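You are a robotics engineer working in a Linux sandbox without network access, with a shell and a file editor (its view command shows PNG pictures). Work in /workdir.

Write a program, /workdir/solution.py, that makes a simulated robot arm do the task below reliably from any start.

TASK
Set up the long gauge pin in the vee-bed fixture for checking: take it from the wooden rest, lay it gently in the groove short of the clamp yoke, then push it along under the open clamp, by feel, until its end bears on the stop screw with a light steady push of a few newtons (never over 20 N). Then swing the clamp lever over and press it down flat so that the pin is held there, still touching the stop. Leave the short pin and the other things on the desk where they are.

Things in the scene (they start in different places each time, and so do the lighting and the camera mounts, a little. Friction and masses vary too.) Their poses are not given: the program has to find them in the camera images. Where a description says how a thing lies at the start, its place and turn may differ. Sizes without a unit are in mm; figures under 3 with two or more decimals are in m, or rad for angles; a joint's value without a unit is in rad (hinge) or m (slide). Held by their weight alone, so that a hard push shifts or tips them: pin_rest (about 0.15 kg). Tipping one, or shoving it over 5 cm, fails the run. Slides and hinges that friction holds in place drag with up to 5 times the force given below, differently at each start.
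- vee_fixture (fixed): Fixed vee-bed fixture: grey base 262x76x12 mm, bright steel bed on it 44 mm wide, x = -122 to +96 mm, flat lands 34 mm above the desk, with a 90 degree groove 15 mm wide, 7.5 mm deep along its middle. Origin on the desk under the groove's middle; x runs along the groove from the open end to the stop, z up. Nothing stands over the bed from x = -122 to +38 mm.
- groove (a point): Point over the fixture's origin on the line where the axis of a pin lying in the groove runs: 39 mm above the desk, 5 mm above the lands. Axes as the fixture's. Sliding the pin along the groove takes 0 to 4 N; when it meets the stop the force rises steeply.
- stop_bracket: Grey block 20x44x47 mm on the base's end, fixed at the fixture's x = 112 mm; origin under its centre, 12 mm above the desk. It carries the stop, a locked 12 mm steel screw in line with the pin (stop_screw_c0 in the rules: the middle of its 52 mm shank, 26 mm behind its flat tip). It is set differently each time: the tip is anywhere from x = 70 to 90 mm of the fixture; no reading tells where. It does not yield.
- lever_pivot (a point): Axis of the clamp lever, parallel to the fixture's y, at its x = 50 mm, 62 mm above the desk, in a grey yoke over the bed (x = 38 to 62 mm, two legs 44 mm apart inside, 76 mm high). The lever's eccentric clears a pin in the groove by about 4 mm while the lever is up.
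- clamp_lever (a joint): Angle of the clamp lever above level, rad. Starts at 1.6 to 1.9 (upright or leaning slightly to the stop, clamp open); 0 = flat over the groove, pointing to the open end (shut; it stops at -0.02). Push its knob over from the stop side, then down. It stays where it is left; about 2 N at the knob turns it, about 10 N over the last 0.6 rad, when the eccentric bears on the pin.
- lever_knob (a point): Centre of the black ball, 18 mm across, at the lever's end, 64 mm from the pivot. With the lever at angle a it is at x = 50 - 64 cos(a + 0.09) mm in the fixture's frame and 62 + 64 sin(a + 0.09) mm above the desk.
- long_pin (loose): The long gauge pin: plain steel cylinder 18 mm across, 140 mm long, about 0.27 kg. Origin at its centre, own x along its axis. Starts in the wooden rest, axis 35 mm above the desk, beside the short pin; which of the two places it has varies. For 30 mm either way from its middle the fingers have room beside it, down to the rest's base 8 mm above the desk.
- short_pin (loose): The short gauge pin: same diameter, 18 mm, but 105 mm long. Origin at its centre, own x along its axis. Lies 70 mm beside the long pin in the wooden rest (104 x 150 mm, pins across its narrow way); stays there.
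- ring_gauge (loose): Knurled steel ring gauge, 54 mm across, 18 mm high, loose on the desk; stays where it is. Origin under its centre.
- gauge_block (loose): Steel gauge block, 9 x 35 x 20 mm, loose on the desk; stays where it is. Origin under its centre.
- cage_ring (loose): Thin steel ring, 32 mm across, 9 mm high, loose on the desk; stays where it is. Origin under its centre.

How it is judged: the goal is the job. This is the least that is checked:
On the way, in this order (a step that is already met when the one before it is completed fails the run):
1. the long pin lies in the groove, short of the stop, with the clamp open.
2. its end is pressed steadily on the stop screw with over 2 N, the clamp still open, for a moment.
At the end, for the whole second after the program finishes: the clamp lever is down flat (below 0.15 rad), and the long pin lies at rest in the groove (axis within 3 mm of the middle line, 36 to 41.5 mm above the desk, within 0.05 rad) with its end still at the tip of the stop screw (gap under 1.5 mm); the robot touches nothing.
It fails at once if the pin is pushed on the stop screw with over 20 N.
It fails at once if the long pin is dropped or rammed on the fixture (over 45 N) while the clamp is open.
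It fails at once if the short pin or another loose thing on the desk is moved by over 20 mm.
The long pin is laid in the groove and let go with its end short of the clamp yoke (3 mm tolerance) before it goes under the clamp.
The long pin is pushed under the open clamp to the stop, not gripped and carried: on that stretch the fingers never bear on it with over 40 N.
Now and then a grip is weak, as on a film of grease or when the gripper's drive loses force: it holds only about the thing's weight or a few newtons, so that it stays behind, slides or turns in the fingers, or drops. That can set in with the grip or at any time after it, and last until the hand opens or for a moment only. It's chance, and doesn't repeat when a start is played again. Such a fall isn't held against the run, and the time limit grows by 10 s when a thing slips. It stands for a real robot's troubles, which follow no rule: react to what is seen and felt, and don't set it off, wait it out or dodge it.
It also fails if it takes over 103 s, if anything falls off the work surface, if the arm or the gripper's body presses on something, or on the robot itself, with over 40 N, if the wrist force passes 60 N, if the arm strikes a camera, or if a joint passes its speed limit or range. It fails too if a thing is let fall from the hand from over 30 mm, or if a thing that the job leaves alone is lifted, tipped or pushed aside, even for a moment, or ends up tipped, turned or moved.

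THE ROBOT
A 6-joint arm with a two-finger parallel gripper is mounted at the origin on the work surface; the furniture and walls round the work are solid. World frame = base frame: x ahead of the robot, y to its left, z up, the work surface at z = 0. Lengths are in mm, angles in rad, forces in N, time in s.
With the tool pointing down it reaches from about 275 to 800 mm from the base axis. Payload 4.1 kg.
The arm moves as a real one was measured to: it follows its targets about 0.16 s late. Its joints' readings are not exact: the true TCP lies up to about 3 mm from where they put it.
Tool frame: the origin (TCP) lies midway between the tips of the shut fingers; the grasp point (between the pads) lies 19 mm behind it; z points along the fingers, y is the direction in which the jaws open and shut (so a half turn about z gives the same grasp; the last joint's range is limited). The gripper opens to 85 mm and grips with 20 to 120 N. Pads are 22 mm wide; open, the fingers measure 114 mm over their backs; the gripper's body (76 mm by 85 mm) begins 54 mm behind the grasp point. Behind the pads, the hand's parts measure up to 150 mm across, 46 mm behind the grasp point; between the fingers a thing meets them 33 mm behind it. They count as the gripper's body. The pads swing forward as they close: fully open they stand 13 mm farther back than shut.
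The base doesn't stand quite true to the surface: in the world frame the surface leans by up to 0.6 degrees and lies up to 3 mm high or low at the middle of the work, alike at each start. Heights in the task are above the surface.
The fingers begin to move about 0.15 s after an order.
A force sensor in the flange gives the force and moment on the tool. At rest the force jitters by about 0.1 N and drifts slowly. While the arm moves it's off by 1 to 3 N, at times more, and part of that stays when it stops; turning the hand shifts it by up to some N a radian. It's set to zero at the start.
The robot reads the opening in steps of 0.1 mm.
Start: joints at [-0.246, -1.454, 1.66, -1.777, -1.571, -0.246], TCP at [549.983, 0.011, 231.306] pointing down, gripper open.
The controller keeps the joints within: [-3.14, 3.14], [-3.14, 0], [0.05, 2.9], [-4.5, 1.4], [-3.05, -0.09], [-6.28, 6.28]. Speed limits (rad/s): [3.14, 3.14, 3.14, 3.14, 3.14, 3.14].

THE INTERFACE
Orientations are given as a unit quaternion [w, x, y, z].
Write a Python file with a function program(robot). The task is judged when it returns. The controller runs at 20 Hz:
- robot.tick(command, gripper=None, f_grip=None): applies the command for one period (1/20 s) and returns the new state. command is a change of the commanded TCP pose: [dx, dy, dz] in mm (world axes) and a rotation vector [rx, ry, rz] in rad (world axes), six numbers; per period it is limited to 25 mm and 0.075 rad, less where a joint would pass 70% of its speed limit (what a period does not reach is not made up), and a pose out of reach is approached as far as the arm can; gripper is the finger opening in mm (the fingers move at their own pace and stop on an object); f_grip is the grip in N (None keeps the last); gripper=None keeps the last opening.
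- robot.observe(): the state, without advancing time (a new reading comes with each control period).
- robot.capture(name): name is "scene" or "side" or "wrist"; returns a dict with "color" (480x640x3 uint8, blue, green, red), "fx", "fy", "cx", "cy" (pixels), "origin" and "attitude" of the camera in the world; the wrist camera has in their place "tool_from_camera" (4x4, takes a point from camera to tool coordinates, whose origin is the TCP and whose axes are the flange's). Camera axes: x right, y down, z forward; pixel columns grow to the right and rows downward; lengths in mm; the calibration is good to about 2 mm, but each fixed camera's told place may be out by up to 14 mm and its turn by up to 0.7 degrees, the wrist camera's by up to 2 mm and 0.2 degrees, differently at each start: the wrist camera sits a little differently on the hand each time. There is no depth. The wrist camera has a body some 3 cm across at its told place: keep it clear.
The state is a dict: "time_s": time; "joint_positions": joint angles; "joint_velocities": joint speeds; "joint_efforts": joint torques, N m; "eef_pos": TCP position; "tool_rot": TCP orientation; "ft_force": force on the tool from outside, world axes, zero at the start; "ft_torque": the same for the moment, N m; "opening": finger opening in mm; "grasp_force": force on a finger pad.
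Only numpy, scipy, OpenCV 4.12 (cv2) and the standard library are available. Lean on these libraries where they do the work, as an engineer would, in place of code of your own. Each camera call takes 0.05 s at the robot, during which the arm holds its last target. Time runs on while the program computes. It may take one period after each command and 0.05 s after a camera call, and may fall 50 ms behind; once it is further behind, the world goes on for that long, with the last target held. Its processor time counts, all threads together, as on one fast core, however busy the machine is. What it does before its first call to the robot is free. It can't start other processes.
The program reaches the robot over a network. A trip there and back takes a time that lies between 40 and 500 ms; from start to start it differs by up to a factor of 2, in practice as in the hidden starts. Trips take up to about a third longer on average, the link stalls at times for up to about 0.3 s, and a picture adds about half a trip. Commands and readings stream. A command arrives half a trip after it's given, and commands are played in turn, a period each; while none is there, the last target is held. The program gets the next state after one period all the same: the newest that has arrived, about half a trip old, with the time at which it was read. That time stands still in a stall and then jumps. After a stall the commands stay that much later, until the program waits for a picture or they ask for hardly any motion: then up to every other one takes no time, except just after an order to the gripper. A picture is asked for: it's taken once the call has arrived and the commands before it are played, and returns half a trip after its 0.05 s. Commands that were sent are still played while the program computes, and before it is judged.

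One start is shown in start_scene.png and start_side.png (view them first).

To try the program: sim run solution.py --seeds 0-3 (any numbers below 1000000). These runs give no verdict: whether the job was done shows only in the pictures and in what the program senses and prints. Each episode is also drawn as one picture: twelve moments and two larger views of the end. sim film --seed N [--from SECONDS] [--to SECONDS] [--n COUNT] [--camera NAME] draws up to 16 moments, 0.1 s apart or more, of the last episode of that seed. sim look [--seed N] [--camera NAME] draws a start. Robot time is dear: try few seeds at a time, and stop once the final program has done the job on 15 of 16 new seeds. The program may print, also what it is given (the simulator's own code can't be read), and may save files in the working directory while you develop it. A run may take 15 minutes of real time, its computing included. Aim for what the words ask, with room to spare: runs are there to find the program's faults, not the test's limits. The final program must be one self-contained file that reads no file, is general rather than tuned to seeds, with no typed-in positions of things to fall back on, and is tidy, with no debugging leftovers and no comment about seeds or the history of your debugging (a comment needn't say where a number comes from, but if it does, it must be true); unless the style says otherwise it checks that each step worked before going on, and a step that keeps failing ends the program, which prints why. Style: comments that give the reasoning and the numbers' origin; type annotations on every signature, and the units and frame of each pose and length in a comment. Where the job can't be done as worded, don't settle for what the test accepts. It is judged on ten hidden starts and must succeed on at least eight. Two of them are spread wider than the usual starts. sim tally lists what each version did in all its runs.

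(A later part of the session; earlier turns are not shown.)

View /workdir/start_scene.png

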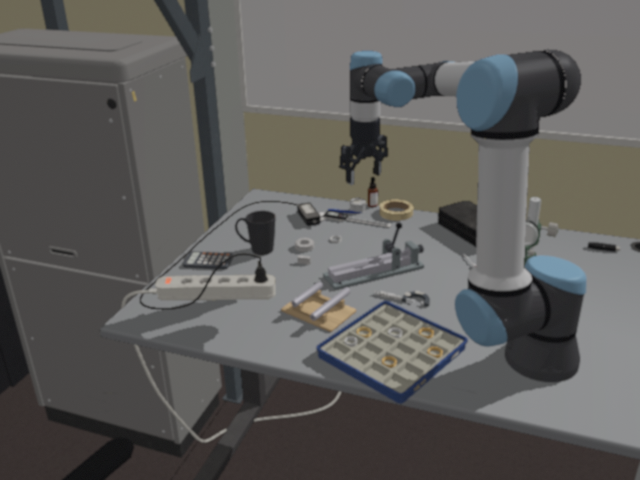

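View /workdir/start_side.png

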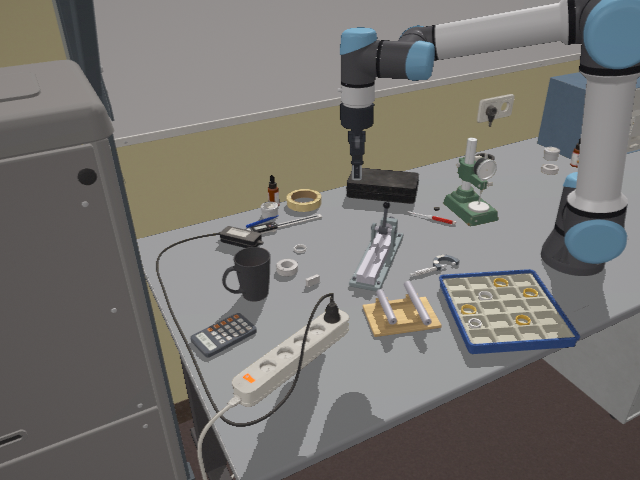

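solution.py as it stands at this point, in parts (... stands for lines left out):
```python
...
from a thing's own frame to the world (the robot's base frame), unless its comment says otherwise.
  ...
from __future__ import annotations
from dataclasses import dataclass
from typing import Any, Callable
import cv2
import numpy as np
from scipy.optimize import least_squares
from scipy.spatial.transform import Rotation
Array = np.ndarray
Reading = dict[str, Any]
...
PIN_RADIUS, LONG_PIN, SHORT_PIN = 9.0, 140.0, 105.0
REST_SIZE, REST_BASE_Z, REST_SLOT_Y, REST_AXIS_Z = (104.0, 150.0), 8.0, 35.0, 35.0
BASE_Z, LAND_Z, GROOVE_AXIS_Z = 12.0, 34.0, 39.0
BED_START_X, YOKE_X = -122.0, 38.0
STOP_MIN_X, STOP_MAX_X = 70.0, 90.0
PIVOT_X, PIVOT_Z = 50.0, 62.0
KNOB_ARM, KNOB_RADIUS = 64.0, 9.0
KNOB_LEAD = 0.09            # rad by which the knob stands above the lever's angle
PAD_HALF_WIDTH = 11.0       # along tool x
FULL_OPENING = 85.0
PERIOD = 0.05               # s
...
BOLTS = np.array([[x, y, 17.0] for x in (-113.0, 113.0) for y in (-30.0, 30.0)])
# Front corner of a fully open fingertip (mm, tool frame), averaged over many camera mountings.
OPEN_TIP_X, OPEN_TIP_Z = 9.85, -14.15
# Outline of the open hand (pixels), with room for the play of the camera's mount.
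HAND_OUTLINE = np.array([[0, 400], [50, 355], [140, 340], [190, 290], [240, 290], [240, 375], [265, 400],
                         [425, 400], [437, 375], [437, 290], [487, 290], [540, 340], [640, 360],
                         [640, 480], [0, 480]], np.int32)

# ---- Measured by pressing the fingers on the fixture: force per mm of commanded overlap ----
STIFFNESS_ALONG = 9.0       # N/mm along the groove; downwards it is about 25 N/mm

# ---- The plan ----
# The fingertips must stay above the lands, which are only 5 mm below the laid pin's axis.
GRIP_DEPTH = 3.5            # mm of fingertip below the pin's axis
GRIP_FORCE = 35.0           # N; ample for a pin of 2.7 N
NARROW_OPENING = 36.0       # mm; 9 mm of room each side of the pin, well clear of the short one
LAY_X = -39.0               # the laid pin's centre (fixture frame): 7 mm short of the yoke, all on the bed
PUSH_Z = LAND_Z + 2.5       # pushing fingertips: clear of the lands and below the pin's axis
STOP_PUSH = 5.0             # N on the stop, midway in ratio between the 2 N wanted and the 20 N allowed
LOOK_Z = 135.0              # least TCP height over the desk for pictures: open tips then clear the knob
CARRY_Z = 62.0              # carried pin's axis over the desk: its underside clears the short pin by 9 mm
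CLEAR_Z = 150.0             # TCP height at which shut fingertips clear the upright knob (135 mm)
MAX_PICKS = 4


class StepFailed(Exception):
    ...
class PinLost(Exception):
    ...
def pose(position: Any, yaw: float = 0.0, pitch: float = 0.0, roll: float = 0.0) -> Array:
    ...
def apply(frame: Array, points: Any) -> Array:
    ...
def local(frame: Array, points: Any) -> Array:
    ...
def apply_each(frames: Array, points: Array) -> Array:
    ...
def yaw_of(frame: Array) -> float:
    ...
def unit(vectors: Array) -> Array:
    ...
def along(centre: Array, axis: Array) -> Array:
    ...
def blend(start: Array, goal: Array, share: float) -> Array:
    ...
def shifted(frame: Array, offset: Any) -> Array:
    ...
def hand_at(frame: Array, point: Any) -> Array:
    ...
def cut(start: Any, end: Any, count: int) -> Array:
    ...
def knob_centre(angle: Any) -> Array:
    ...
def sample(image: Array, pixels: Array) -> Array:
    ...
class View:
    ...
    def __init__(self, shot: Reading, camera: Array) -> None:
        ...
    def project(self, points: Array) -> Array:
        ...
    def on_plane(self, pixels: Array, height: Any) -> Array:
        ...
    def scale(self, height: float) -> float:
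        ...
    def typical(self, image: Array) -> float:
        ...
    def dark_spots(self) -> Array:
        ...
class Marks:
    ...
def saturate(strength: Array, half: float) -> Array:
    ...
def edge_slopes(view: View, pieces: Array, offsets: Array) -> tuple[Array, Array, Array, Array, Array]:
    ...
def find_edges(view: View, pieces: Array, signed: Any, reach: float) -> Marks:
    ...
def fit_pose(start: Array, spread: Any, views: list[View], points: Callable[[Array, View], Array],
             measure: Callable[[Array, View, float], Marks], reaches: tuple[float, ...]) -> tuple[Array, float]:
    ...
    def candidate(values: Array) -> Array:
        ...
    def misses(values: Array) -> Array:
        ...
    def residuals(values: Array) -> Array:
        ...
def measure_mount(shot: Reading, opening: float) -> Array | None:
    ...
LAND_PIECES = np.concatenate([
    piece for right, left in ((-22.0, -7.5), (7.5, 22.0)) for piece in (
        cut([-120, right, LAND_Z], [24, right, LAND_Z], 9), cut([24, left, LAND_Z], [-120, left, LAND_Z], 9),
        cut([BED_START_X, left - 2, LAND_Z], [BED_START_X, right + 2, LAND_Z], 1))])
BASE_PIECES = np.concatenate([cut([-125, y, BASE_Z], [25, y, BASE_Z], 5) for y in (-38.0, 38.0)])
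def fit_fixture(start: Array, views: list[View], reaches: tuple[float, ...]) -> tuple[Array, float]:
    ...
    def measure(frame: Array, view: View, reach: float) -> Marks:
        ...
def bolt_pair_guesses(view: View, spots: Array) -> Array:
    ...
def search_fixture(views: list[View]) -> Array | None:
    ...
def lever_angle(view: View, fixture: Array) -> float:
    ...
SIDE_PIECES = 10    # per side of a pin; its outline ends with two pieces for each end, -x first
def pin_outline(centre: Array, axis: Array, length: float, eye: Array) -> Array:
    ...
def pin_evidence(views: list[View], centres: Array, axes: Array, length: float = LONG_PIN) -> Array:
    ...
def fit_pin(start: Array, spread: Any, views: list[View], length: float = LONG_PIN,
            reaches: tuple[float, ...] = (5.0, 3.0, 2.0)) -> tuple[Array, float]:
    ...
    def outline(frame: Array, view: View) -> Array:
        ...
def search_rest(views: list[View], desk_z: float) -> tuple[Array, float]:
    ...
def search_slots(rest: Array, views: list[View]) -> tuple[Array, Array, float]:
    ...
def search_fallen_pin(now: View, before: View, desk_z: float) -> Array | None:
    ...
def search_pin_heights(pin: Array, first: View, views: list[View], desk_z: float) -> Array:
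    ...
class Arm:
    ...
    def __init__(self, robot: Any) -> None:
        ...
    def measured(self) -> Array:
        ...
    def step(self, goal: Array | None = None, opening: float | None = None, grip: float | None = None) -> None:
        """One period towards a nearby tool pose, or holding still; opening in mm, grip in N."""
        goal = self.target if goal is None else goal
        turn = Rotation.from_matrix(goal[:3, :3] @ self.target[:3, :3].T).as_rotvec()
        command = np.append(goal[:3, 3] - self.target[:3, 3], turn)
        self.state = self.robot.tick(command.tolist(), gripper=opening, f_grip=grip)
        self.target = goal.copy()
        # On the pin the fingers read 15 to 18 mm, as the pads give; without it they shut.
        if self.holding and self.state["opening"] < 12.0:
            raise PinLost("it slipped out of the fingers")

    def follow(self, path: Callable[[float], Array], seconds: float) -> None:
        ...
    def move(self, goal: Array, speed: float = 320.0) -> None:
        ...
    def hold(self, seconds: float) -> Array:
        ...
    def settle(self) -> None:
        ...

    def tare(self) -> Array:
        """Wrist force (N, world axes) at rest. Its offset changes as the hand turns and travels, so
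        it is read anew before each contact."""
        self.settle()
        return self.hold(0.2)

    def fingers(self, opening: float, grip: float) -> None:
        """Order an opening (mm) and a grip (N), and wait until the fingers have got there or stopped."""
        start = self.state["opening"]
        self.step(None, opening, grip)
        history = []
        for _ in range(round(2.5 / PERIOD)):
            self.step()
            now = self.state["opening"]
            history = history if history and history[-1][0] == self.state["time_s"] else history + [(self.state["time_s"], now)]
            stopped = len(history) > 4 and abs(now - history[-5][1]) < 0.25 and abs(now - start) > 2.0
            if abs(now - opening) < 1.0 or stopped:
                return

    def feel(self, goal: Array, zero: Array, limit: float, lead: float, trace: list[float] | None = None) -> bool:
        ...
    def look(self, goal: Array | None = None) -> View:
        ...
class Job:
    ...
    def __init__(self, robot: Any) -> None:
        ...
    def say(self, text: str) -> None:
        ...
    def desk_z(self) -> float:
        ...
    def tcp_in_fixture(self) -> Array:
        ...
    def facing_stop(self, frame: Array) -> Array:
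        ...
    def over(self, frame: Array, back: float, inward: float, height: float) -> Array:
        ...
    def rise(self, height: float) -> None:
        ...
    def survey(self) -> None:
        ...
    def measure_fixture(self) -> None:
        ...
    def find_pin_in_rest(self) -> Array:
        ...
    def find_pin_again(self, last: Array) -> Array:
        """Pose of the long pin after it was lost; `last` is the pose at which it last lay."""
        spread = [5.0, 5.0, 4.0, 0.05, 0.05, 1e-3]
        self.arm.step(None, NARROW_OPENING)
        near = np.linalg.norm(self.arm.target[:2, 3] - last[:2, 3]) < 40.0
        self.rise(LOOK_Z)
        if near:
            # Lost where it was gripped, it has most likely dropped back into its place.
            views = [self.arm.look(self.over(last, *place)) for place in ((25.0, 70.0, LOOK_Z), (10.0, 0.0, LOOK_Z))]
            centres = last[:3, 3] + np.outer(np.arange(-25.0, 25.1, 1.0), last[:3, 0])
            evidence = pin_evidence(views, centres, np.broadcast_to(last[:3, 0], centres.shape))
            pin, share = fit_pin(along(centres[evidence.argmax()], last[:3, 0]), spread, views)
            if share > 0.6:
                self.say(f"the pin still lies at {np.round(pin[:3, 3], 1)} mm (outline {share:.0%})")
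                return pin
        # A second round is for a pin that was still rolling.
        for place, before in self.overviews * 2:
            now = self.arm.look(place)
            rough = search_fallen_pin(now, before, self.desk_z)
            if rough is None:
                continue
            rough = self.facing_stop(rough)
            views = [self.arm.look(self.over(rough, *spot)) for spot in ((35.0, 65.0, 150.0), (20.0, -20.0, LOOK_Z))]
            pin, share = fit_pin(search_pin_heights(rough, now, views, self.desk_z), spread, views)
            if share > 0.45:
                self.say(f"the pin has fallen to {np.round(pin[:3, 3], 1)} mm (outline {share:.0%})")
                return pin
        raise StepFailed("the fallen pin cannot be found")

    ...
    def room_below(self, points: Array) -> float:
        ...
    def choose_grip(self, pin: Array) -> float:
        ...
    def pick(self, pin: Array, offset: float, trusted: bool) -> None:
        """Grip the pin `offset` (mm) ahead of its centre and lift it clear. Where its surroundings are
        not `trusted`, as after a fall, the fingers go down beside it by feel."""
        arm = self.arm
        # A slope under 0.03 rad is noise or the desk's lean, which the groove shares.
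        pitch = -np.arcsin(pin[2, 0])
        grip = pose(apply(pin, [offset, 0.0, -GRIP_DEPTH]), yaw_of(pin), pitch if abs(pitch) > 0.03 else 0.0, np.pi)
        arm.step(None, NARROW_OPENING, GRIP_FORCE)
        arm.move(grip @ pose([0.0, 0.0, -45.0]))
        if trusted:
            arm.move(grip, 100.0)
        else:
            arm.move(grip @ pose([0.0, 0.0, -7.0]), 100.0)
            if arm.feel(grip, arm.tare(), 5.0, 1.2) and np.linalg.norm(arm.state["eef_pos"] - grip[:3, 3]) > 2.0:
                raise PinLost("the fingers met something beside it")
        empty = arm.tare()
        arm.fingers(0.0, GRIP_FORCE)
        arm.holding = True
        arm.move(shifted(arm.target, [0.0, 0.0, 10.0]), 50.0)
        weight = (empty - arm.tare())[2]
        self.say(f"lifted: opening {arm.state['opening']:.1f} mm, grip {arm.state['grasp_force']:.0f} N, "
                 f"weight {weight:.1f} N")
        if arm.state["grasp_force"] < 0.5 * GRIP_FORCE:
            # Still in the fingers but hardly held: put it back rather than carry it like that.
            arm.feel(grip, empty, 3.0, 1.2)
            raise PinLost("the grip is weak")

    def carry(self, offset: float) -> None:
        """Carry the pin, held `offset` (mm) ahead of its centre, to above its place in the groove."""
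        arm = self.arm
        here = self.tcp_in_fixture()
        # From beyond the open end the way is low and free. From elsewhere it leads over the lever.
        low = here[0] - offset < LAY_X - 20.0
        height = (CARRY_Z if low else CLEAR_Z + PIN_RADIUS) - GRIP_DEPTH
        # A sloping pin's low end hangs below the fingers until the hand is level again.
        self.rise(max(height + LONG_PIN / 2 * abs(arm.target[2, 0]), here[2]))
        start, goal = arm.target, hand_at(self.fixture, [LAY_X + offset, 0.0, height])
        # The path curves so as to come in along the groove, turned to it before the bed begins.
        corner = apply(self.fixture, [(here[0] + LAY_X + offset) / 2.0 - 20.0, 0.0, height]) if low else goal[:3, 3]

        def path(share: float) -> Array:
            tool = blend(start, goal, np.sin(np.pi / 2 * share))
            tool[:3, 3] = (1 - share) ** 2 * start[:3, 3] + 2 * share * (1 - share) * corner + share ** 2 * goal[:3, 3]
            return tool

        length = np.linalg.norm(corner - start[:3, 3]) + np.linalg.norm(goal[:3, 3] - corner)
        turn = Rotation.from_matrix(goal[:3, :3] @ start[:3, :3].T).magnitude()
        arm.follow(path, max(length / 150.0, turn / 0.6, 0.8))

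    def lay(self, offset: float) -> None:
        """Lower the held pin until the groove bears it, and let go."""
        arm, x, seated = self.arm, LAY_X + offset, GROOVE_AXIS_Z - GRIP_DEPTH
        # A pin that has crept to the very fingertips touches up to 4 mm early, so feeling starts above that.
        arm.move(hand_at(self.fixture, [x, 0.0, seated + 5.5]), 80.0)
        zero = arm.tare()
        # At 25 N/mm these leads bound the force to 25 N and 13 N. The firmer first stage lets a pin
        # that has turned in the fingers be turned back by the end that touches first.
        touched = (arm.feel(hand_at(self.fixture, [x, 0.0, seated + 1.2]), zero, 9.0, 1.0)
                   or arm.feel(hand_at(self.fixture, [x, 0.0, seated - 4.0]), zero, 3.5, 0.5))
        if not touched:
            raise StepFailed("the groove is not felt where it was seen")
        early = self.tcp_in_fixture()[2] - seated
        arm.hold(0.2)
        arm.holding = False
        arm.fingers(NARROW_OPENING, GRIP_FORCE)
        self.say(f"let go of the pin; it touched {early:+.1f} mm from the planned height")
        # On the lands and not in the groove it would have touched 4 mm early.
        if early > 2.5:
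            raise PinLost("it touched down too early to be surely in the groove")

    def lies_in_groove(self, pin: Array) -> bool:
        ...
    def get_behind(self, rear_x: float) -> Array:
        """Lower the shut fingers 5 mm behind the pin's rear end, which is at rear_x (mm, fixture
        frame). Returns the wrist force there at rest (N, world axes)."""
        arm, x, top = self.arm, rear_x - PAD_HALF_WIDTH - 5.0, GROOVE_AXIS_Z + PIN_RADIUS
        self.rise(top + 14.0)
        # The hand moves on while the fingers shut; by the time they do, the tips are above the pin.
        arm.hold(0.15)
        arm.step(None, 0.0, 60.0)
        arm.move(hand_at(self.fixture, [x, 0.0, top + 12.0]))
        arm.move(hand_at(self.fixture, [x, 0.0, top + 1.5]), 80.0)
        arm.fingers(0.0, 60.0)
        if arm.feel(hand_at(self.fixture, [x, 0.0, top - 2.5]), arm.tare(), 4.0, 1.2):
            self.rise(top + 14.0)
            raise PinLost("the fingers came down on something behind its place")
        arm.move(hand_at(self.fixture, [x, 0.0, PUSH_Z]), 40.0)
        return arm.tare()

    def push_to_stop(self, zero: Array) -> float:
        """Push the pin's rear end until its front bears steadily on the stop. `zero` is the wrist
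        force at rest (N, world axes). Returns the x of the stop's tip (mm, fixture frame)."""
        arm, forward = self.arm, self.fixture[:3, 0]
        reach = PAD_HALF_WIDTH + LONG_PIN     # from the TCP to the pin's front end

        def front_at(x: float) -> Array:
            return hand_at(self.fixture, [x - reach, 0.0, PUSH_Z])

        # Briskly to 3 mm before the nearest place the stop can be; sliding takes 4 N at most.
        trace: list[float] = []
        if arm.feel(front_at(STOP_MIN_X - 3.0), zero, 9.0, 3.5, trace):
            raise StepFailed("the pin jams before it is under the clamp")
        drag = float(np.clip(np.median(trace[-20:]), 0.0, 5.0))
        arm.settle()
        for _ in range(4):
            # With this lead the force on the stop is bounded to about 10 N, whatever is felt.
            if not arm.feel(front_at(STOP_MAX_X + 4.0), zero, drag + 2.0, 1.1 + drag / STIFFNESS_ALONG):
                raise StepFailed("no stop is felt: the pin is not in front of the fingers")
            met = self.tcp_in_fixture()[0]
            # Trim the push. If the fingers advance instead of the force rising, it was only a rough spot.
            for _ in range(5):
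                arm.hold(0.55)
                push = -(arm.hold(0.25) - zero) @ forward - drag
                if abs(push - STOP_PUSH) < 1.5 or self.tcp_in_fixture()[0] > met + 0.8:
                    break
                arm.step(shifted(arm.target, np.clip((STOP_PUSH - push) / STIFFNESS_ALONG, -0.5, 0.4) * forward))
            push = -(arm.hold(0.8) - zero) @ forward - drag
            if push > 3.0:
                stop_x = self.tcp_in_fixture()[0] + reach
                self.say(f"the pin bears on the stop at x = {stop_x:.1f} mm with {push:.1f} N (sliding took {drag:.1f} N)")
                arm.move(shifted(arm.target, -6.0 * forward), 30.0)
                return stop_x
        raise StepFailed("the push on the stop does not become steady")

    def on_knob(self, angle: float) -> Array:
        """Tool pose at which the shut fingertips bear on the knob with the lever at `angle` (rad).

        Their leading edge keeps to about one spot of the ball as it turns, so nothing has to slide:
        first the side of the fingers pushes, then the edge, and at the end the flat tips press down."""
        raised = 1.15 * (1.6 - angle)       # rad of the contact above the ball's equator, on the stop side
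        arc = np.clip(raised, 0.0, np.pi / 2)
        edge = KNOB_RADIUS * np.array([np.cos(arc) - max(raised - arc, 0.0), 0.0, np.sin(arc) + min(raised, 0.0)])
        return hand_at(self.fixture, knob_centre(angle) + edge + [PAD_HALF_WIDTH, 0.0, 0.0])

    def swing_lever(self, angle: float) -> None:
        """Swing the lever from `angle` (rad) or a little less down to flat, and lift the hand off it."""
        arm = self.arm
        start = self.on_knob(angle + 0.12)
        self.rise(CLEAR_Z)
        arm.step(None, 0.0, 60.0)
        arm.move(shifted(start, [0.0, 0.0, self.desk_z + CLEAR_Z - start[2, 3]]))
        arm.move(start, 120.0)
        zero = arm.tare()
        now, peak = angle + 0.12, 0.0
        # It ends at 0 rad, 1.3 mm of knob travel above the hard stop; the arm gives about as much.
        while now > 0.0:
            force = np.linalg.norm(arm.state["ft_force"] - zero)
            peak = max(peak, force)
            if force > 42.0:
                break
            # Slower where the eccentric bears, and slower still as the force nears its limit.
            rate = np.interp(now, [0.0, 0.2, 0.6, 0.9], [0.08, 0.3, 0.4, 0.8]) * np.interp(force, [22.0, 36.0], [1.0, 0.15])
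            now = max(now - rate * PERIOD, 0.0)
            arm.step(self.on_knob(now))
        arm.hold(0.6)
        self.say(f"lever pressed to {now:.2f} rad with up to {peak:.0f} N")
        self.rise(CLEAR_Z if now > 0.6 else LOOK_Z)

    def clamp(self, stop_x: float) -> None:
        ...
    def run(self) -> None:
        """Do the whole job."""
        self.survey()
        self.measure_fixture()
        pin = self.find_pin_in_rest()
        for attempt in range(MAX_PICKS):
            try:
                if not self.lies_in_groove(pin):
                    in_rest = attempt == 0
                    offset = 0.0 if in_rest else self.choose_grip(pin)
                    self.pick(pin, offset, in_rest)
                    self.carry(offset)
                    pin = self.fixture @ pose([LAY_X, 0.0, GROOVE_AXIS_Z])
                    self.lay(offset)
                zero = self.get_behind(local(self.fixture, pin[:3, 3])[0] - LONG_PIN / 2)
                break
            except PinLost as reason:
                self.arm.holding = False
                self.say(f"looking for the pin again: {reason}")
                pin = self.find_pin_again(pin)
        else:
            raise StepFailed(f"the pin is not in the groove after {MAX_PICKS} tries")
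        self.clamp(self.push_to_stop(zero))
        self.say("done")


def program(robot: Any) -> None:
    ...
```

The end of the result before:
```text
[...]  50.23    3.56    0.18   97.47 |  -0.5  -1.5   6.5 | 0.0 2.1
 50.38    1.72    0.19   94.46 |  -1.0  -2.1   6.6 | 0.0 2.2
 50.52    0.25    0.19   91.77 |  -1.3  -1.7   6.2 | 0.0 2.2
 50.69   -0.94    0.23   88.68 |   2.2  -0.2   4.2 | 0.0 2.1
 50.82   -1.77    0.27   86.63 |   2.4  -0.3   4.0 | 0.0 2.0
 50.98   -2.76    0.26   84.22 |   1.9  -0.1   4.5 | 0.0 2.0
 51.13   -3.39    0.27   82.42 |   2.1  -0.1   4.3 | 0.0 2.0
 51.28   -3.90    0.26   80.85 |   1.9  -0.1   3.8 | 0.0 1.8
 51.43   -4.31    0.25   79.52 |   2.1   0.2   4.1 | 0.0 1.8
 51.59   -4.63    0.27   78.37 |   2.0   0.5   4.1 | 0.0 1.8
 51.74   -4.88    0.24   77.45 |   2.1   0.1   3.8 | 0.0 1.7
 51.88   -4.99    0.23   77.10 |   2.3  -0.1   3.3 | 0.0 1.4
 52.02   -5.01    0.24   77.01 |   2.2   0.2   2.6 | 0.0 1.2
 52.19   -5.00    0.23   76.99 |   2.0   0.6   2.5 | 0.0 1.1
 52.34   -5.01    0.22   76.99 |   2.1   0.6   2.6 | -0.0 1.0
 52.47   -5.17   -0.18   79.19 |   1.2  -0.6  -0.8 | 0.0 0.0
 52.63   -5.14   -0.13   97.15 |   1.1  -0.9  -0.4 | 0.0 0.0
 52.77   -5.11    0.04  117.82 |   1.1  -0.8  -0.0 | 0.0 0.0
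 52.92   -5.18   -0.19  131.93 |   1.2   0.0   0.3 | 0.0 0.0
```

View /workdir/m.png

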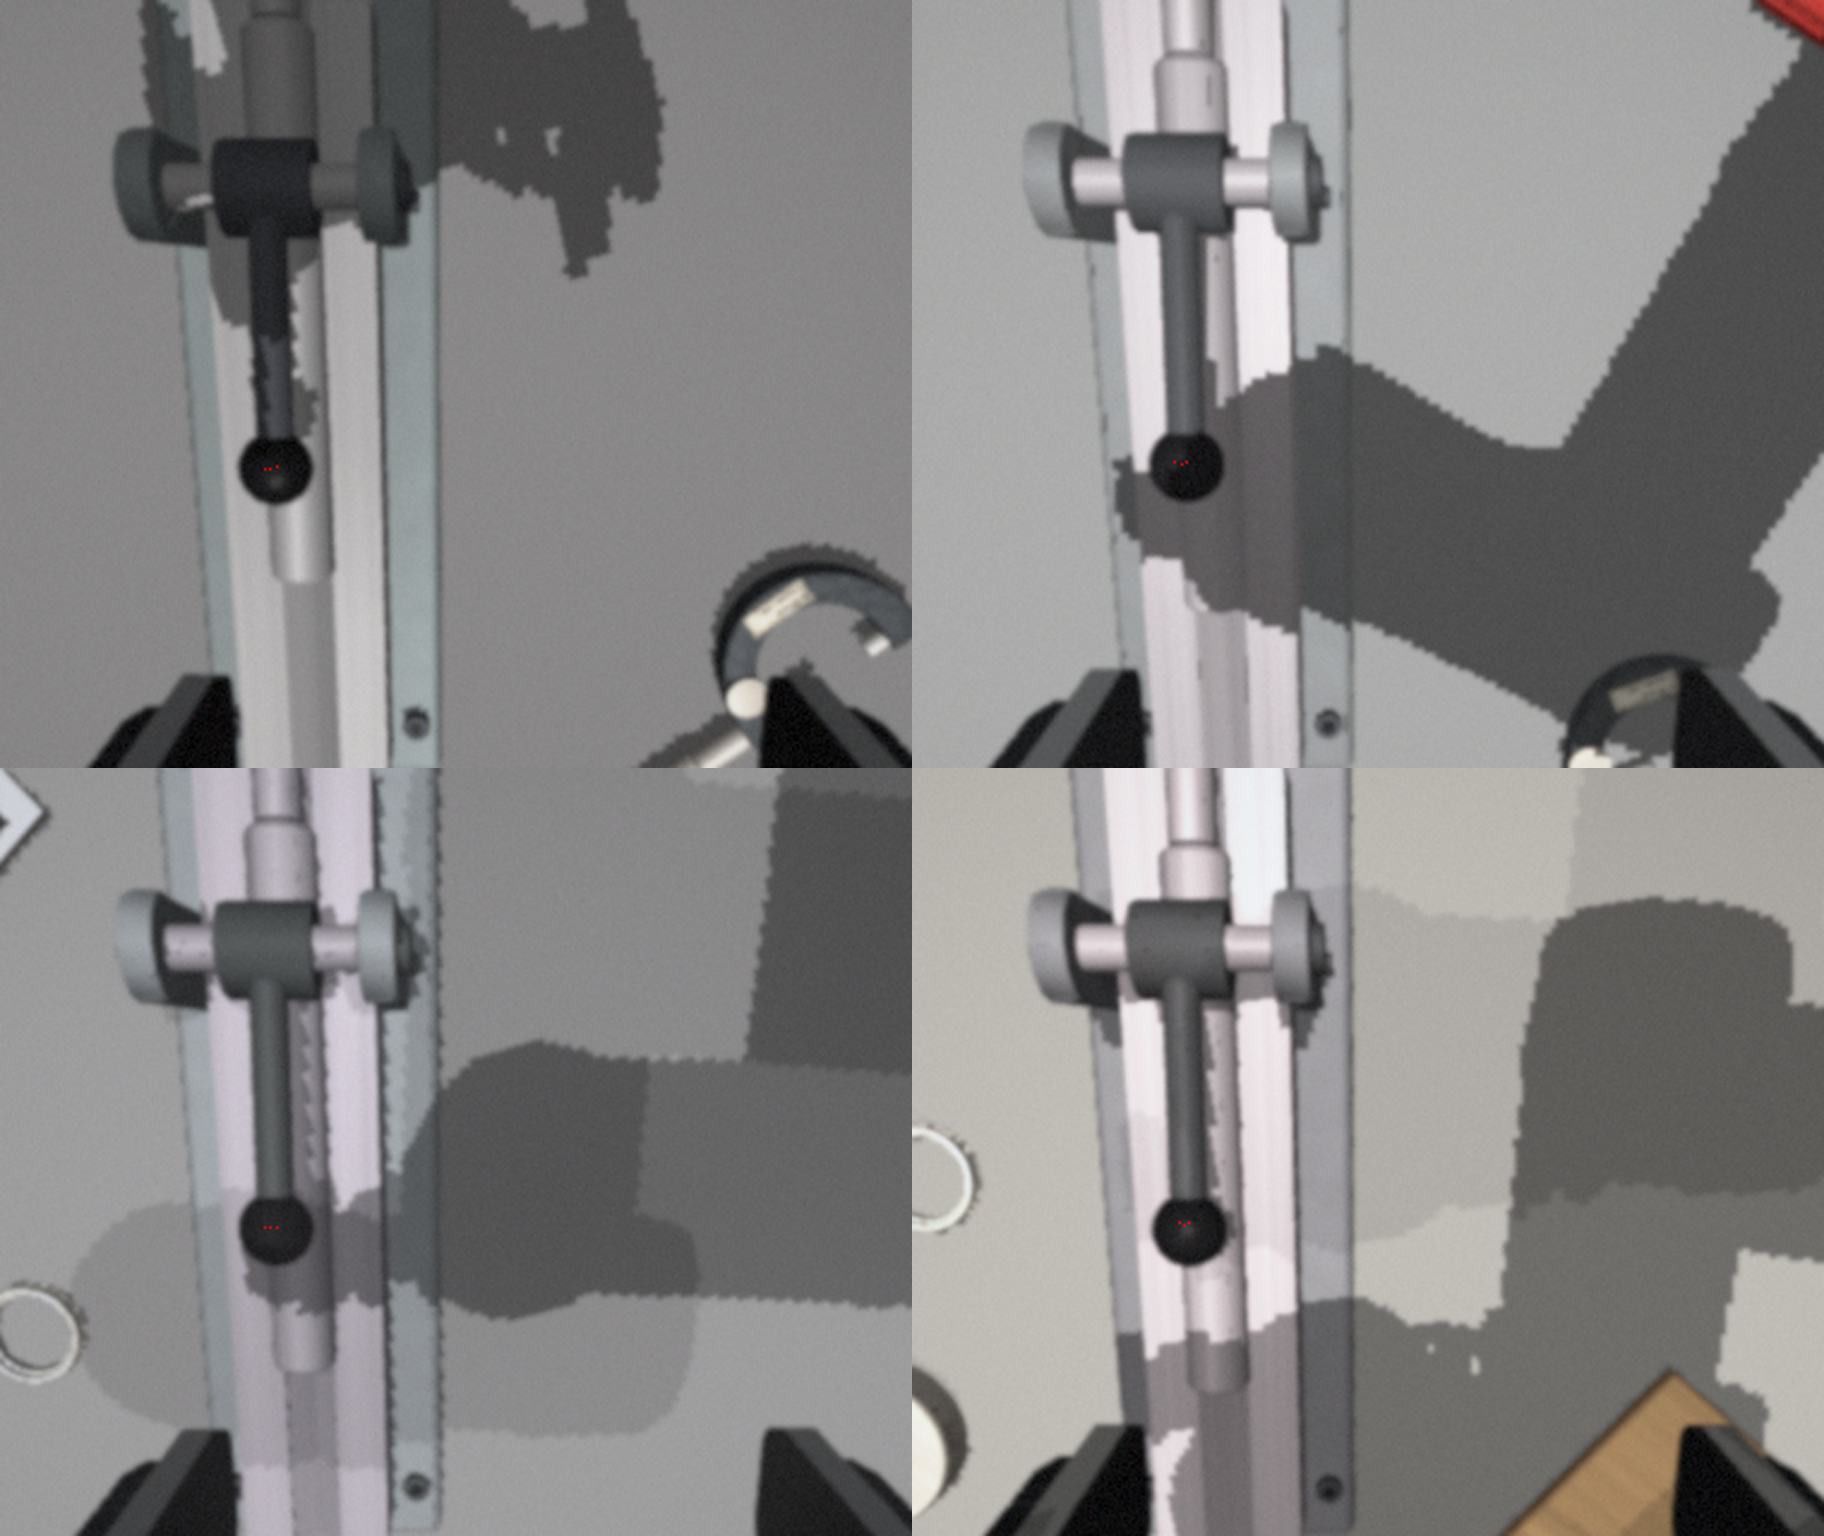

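```bash
cd /workdir; cat > ed.py <<'E'
s=open('solution.py').read()
def rep(a,b):
    global s
    assert s.count(a)==1,(s.count(a),a); s=s.replace(a,b)
def between(a,b,new):
    global s
    i=s.index(a); j=s.index(b,i); s=s[:i]+new+s[j:]
between('# ---- Measured by pressing','NARROW_OPENING =','''# ---- Measured by pressing the fingers on the fixture and the pin ----
STIFFNESS_ALONG = 9.0       # N per mm of commanded overlap, along the groove
STIFFNESS_DOWN = 25.0       # the same, downwards
PUSH_FACE = 12.0            # mm from the TCP to a pin's end that the side of the shut fingers touches

# ---- The plan ----
# The fingertips must stay above the lands, which are only 5 mm below the laid pin's axis.
GRIP_DEPTH = 3.5            # mm of fingertip below the pin's axis
GRIP_FORCE = 25.0           # N; ample for a pin of 2.7 N
# The fingers are ordered only a little under the pin's 18 mm. Ordered shut, they would follow a
# slipping pin over its top and wedge it downwards with several times the grip.
GRIP_OPENING = 14.5         # mm
''')
rep("STOP_PUSH = 5.0             # N on the stop, midway in ratio between the 2 N wanted and the 20 N allowed","STOP_PUSH = 4.5             # N on the stop: well over the 2 N needed, far under the 20 N allowed")
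rep('''        # On the pin the fingers read 15 to 18 mm, as the pads give; without it they shut.
        if self.holding and self.state["opening"] < 12.0:''','''        # The pin keeps the fingers about 2 mm short of their order, and loaded.
        if self.holding and self.state["opening"] < GRIP_OPENING + 0.6 and self.state["grasp_force"] < 3.0:''')
between('    def fingers(','    def feel(','''    def fingers(self, opening: float, grip: float) -> bool:
        """Order an opening (mm) and a grip (N). Returns whether, within 2 s, the fingers have got
        there or, in closing, have taken hold of something with most of that grip."""
        closing = opening < self.state["opening"]
        self.step(None, opening, grip)
        for _ in range(round(2.0 / PERIOD)):
            if abs(self.state["opening"] - opening) < 0.6 or (closing and self.state["grasp_force"] > 0.6 * grip):
                return True
            self.step()
        return False

''')
rep('''        self.arm.step(None, NARROW_OPENING)
        near =''','''        self.let_go()
        near =''')
between('        empty = arm.tare()\n','    def carry(','''        empty = arm.tare()
        if not arm.fingers(GRIP_OPENING, GRIP_FORCE):
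            # The drive has not built up its force; opening and closing again is the first remedy.
            self.let_go()
            arm.fingers(GRIP_OPENING, GRIP_FORCE)
        arm.holding = True
        arm.hold(0.15)
        # A short lift tries the grip while the pin can still only drop back into its place.
        arm.move(shifted(grip, [0.0, 0.0, 8.0]), 50.0)
        arm.settle()
        self.say(f"lifted: opening {arm.state['opening']:.1f} mm, grip {arm.state['grasp_force']:.0f} N")
        if arm.state["grasp_force"] < 0.5 * GRIP_FORCE:
            # Still in the fingers but hardly held: put it back rather than carry it like that.
            arm.feel(grip, empty, 3.0, 1.2)
            raise PinLost("the grip is weak")

    def let_go(self) -> None:
        """Open the fingers just clear of the pin."""
        self.arm.holding = False
        if not self.arm.fingers(NARROW_OPENING, GRIP_FORCE):
            raise StepFailed("the fingers do not open")

''')
between('        # A pin that has crept','        if not touched:','''        # Should the pin drop out now, the fingertips would come down on its top. So feeling starts
        # above that, which also covers a pin that has crept or turned in the fingers.
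        arm.move(hand_at(self.fixture, [x, 0.0, GROOVE_AXIS_Z + PIN_RADIUS + 1.0]), 80.0)
        zero = arm.tare()
        # At STIFFNESS_DOWN these leads bound the force to 33 N and 13 N. The firmer first stage lets
        # a turned pin be turned back by the end that touches first.
        touched = (arm.feel(hand_at(self.fixture, [x, 0.0, seated + 1.2]), zero, 8.0, 1.3)
                   or arm.feel(hand_at(self.fixture, [x, 0.0, seated - 4.0]), zero, 3.5, 0.5))
''')
rep('''        arm.holding = False
        arm.fingers(NARROW_OPENING, GRIP_FORCE)
        self.say(f"let go''','''        self.let_go()
        self.say(f"let go''')
rep("rear_x - PAD_HALF_WIDTH - 5.0","rear_x - PUSH_FACE - 5.0")
rep("arm.tare(), 4.0, 1.2):\n            self.rise","arm.tare(), 6.0, 1.2):\n            self.rise")
between('    def push_to_stop(','    def on_knob(','''    def bear_on_stop(self, zero: Array, drag: float) -> float | None:
        """Raise the push in small steps to STOP_PUSH above the drag (N) and keep it there for a second.
        Returns that push, or None if the force does not rise: then what was felt was not the stop."""
        arm, forward = self.arm, self.fixture[:3, 0]

        def steady_push() -> float:
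            arm.hold(0.6)
            return float(-(arm.hold(0.25) - zero) @ forward - drag)

        first = push = steady_push()
        for _ in range(4):
            arm.step(shifted(arm.target, np.clip((STOP_PUSH - push) / STIFFNESS_ALONG, 0.2, 0.4) * forward))
            push = steady_push()
            if push > max(STOP_PUSH - 0.8, first + 0.8):
                push = steady_push()
                if push > STOP_PUSH - 1.2:
                    return push
        return None

    def push_to_stop(self, zero: Array) -> float:
        """Push the pin's rear end until its front bears steadily on the stop. `zero` is the wrist
        force at rest (N, world axes). Returns the x of the stop's tip (mm, fixture frame)."""
        arm, forward = self.arm, self.fixture[:3, 0]
        reach = PUSH_FACE + LONG_PIN     # from the TCP to the pin's front end
        # Briskly to 3 mm before the nearest place the stop can be. Sliding takes 4 N at most, and the
        # sensor may be 3 N out, so 12 N means that the pin has run into something.
        trace: list[float] = []
        if arm.feel(hand_at(self.fixture, [STOP_MIN_X - 3.0 - reach, 0.0, PUSH_Z]), zero, 12.0, 3.5, trace):
            raise StepFailed("the pin jams before it is under the clamp")
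        drag = float(np.median(trace[-20:]))
        arm.settle()
        for _ in range(4):
            # This lead bounds the force on the stop to about 10 N, however late it is felt.
            lead = 1.1 + np.clip(drag, 0.0, 4.0) / STIFFNESS_ALONG
            if not arm.feel(hand_at(self.fixture, [STOP_MAX_X + 4.0 - reach, 0.0, PUSH_Z]), zero, drag + 2.0, lead):
                raise StepFailed("no stop is felt: the pin is not in front of the fingers")
            push = self.bear_on_stop(zero, drag)
            if push is not None:
                stop_x = self.tcp_in_fixture()[0] + reach
                self.say(f"the pin bears on the stop at x = {stop_x:.1f} mm with {push:.1f} N (sliding took {drag:.1f} N)")
                arm.move(shifted(arm.target, -6.0 * forward), 30.0)
                return stop_x
            # The pin still slides, so the force now read is the new level of the drag.
            drag = float(-(arm.hold(0.2) - zero) @ forward)
        raise StepFailed("the push on the stop does not become steady")

''')
between('        now, peak = angle + 0.12','    def run(','''        now, force = angle + 0.12, 0.0
        while now > 0.02 and force < 42.0:
            # Slower where the eccentric bears, and slower still as the force nears the wrist's 60 N.
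            rate = np.interp(now, [0.0, 0.2, 0.6, 0.9], [0.08, 0.3, 0.4, 0.8]) * np.interp(force, [22.0, 36.0], [1.0, 0.15])
            now -= rate * PERIOD
            arm.step(self.on_knob(now))
            force = np.linalg.norm(arm.state["ft_force"] - zero)
        if now <= 0.02:
            # The hard stop is 2.6 mm of knob travel further; it is felt as 5 N on top of the lever's drag.
            drag = max((arm.hold(0.25) - zero)[2], 0.0)
            felt = arm.feel(shifted(arm.target, [0.0, 0.0, -5.0]), zero, drag + 5.0, 0.6 + drag / STIFFNESS_DOWN)
            reached = np.arcsin((self.tcp_in_fixture()[2] - KNOB_RADIUS - PIVOT_Z) / KNOB_ARM) - KNOB_LEAD
            self.say(f"lever pressed down with {drag:.0f} N; its stop is {'felt' if felt else 'not felt'} at {reached:.2f} rad")
        self.rise(CLEAR_Z)

    def gap_at_stop(self, view: View, stop_x: float) -> float | None:
        """How far (mm) the pin's rear end is seen behind where it was when its front was felt on the
        stop at stop_x (mm, fixture frame); None if that end is too faint."""
        centre = apply(self.fixture, [stop_x - LONG_PIN / 2, 0.0, GROOVE_AXIS_Z])
        rear = pin_outline(centre, self.fixture[:3, 0], LONG_PIN, view.eye)[-4:-2]
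        marks = find_edges(view, rear, False, 6.0)
        if marks.weight.sum() < 1.0:
            return None
        expected = rear[marks.index].mean(1)
        return float(np.mean((expected - view.on_plane(marks.pixel, expected[:, 2:])) @ self.fixture[:3, 0]))

    def clamp(self, stop_x: float) -> None:
        """Shut the clamp, and check in a picture that it stays flat and the pin is still at the stop,
        whose tip is at stop_x (mm, fixture frame)."""
        # Seen from above, the knob's last travel is along the line of sight, so the picture is taken
        # from one side: the one towards the middle of the arm's reach.
        side = 100.0 if np.linalg.norm(self.fixture[:2, 3]) > 540.0 else -100.0
        angle = 1.9
        for _ in range(3):
            self.swing_lever(angle)
            view = self.arm.look(self.over(self.fixture, 60.0, side, CLEAR_Z))
            angle = lever_angle(view, self.fixture)
            if angle < 0.1:
                break
        else:
            raise StepFailed(f"the lever stays at {angle:.2f} rad")
        gap = self.gap_at_stop(view, stop_x)
        # The picture and the touch agree to about 1 mm, so only a gross shift can be told.
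        if gap is not None and gap > 2.5:
            raise StepFailed(f"the clamp is shut, but the pin is seen {gap:.1f} mm off the stop")
        self.say(f"the lever is seen at {angle:.2f} rad; the pin's end "
                 + ("is too faint to check" if gap is None else f"is within {abs(gap):.1f} mm of where it was felt"))

''')
rep('''                self.arm.holding = False
                self.say(f"looking''','''                self.say(f"looking''')
open('solution.py','w').write(s)
E
python3 ed.py; cat > drop.py <<'E'

def HOOK(R,g,f):
    j=R.job
    if not hasattr(R,'n'): R.n=0; R.x0=None; R.k=int(abs(j.arm.state['joint_efforts'][0])*1e5)
    if j.arm.holding and R.n==0:
        p=local(j.fixture,j.arm.target[:3,3])
        if R.x0 is None: R.x0=p.copy(); R.share=SHARES[int(abs(j.fixture[0,3])/2)%len(SHARES)]
        if p[2]>55 and (p[0]-R.x0[0])/(-39-R.x0[0])>=R.share: R.n=1; print('FORCED DROP',R.share,np.round(p)); return 22.,f
    elif 0<R.n<4: R.n+=1; return (GRIP_OPENING if R.n==4 else None),f
    return g,f
E
(cat solution.py devtail.py drop.py; echo "SHARES=[0.0,0.1,0.25]") > dev.py; sim run dev.py --seeds 6-9
```

```text
seed 6: ran (51.45 s, 2.01 s of it while the program computed)
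  peaks (forces smoothed over 0.04 s; joint_speed as a share of its limit): {'wrist_N': 15.79, 'joint_speed': 0.5}
  printed:
      8.1 s  fixture at [588.9  -5.1   4.9] mm, heading -1.628 rad (support 115)
     13.3 s  long pin at [417.1 233.9  39.6] mm (outline 82%, lead 1.25)
     17.2 s  lifted: opening 16.7 mm, grip 26 N
    FORCED DROP 0.0 [-229. -185.   59.]
     18.1 s  looking for the pin again: it slipped out of the fingers
     25.9 s  the pin has fallen to [ 483.4 -318.1   14.3] mm (outline 55%)
     31.4 s  looking for the pin again: it slipped out of the fingers
     49.9 s  stopped: the fallen pin cannot be found
    data/r5888_51_871.pkl
seed 7: ran (79.88 s, 0.94 s of it while the program computed)
  peaks (forces smoothed over 0.04 s; joint_speed as a share of its limit): {'wrist_N': 11.81, 'joint_speed': 0.46}
  printed:
      8.0 s  fixture at [ 575.2 -106.9    4.5] mm, heading -1.752 rad (support 109)
     13.6 s  long pin at [501.6 188.9  39.4] mm (outline 87%, lead 0.97)
     17.2 s  lifted: opening 16.7 mm, grip 27 N
    FORCED DROP 0.25 [-213.  -60.   58.]
     18.8 s  looking for the pin again: it slipped out of the fingers
     27.6 s  the pin has fallen to [541.1  95.9  10.7] mm (outline 61%)
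     33.8 s  lifted: opening 16.8 mm, grip 27 N
     42.2 s  let go of the pin; it touched -1.3 mm from the planned height
     59.1 s  the pin bears on the stop at x = 78.6 mm with 4.5 N (sliding took 1.5 N)
     78.5 s  stopped: the arm makes no headway although it feels no contact
    data/r5752_1069_1501.pkl
seed 8: ran (36.83 s, 0.84 s of it while the program computed)
  peaks (forces smoothed over 0.04 s; joint_speed as a share of its limit): {'wrist_N': 7.85, 'joint_speed': 0.48}
  printed:
      7.7 s  fixture at [ 566.7 -139.9    4.4] mm, heading -1.817 rad (support 114)
     12.8 s  long pin at [487.8 171.5  38.8] mm (outline 88%, lead 1.07)
     16.4 s  lifted: opening 16.7 mm, grip 27 N
    FORCED DROP 0.1 [-258. -117.   58.]
     17.8 s  looking for the pin again: it slipped out of the fingers
     27.1 s  the pin has fallen to [502.3 134.5  31. ] mm (outline 73%)
     35.4 s  stopped: the arm does not reach [510. 147.  35.] mm: blocked or out of reach
    data/r5667_1399_649.pkl
seed 9: ran (20.09 s, 0.84 s of it while the program computed)
  peaks (forces smoothed over 0.04 s; joint_speed as a share of its limit): {'wrist_N': 14.48, 'joint_speed': 0.4}
  printed:
      7.4 s  fixture at [548.1 -48.3   5. ] mm, heading -1.396 rad (support 109)
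     12.6 s  long pin at [408.  308.2  39.2] mm (outline 81%, lead 0.98)
     18.7 s  stopped: the arm does not reach [408. 308.  44.] mm: blocked or out of reach
    data/r5481_482_328.pkl
seed 6 drawn, picture: /workdir/pics/film_12_6.png
seed 7 drawn, picture: /workdir/pics/film_12_7.png
seed 8 drawn, picture: /workdir/pics/film_12_8.png
seed 9 drawn, picture: /workdir/pics/film_12_9.png
4 run
```

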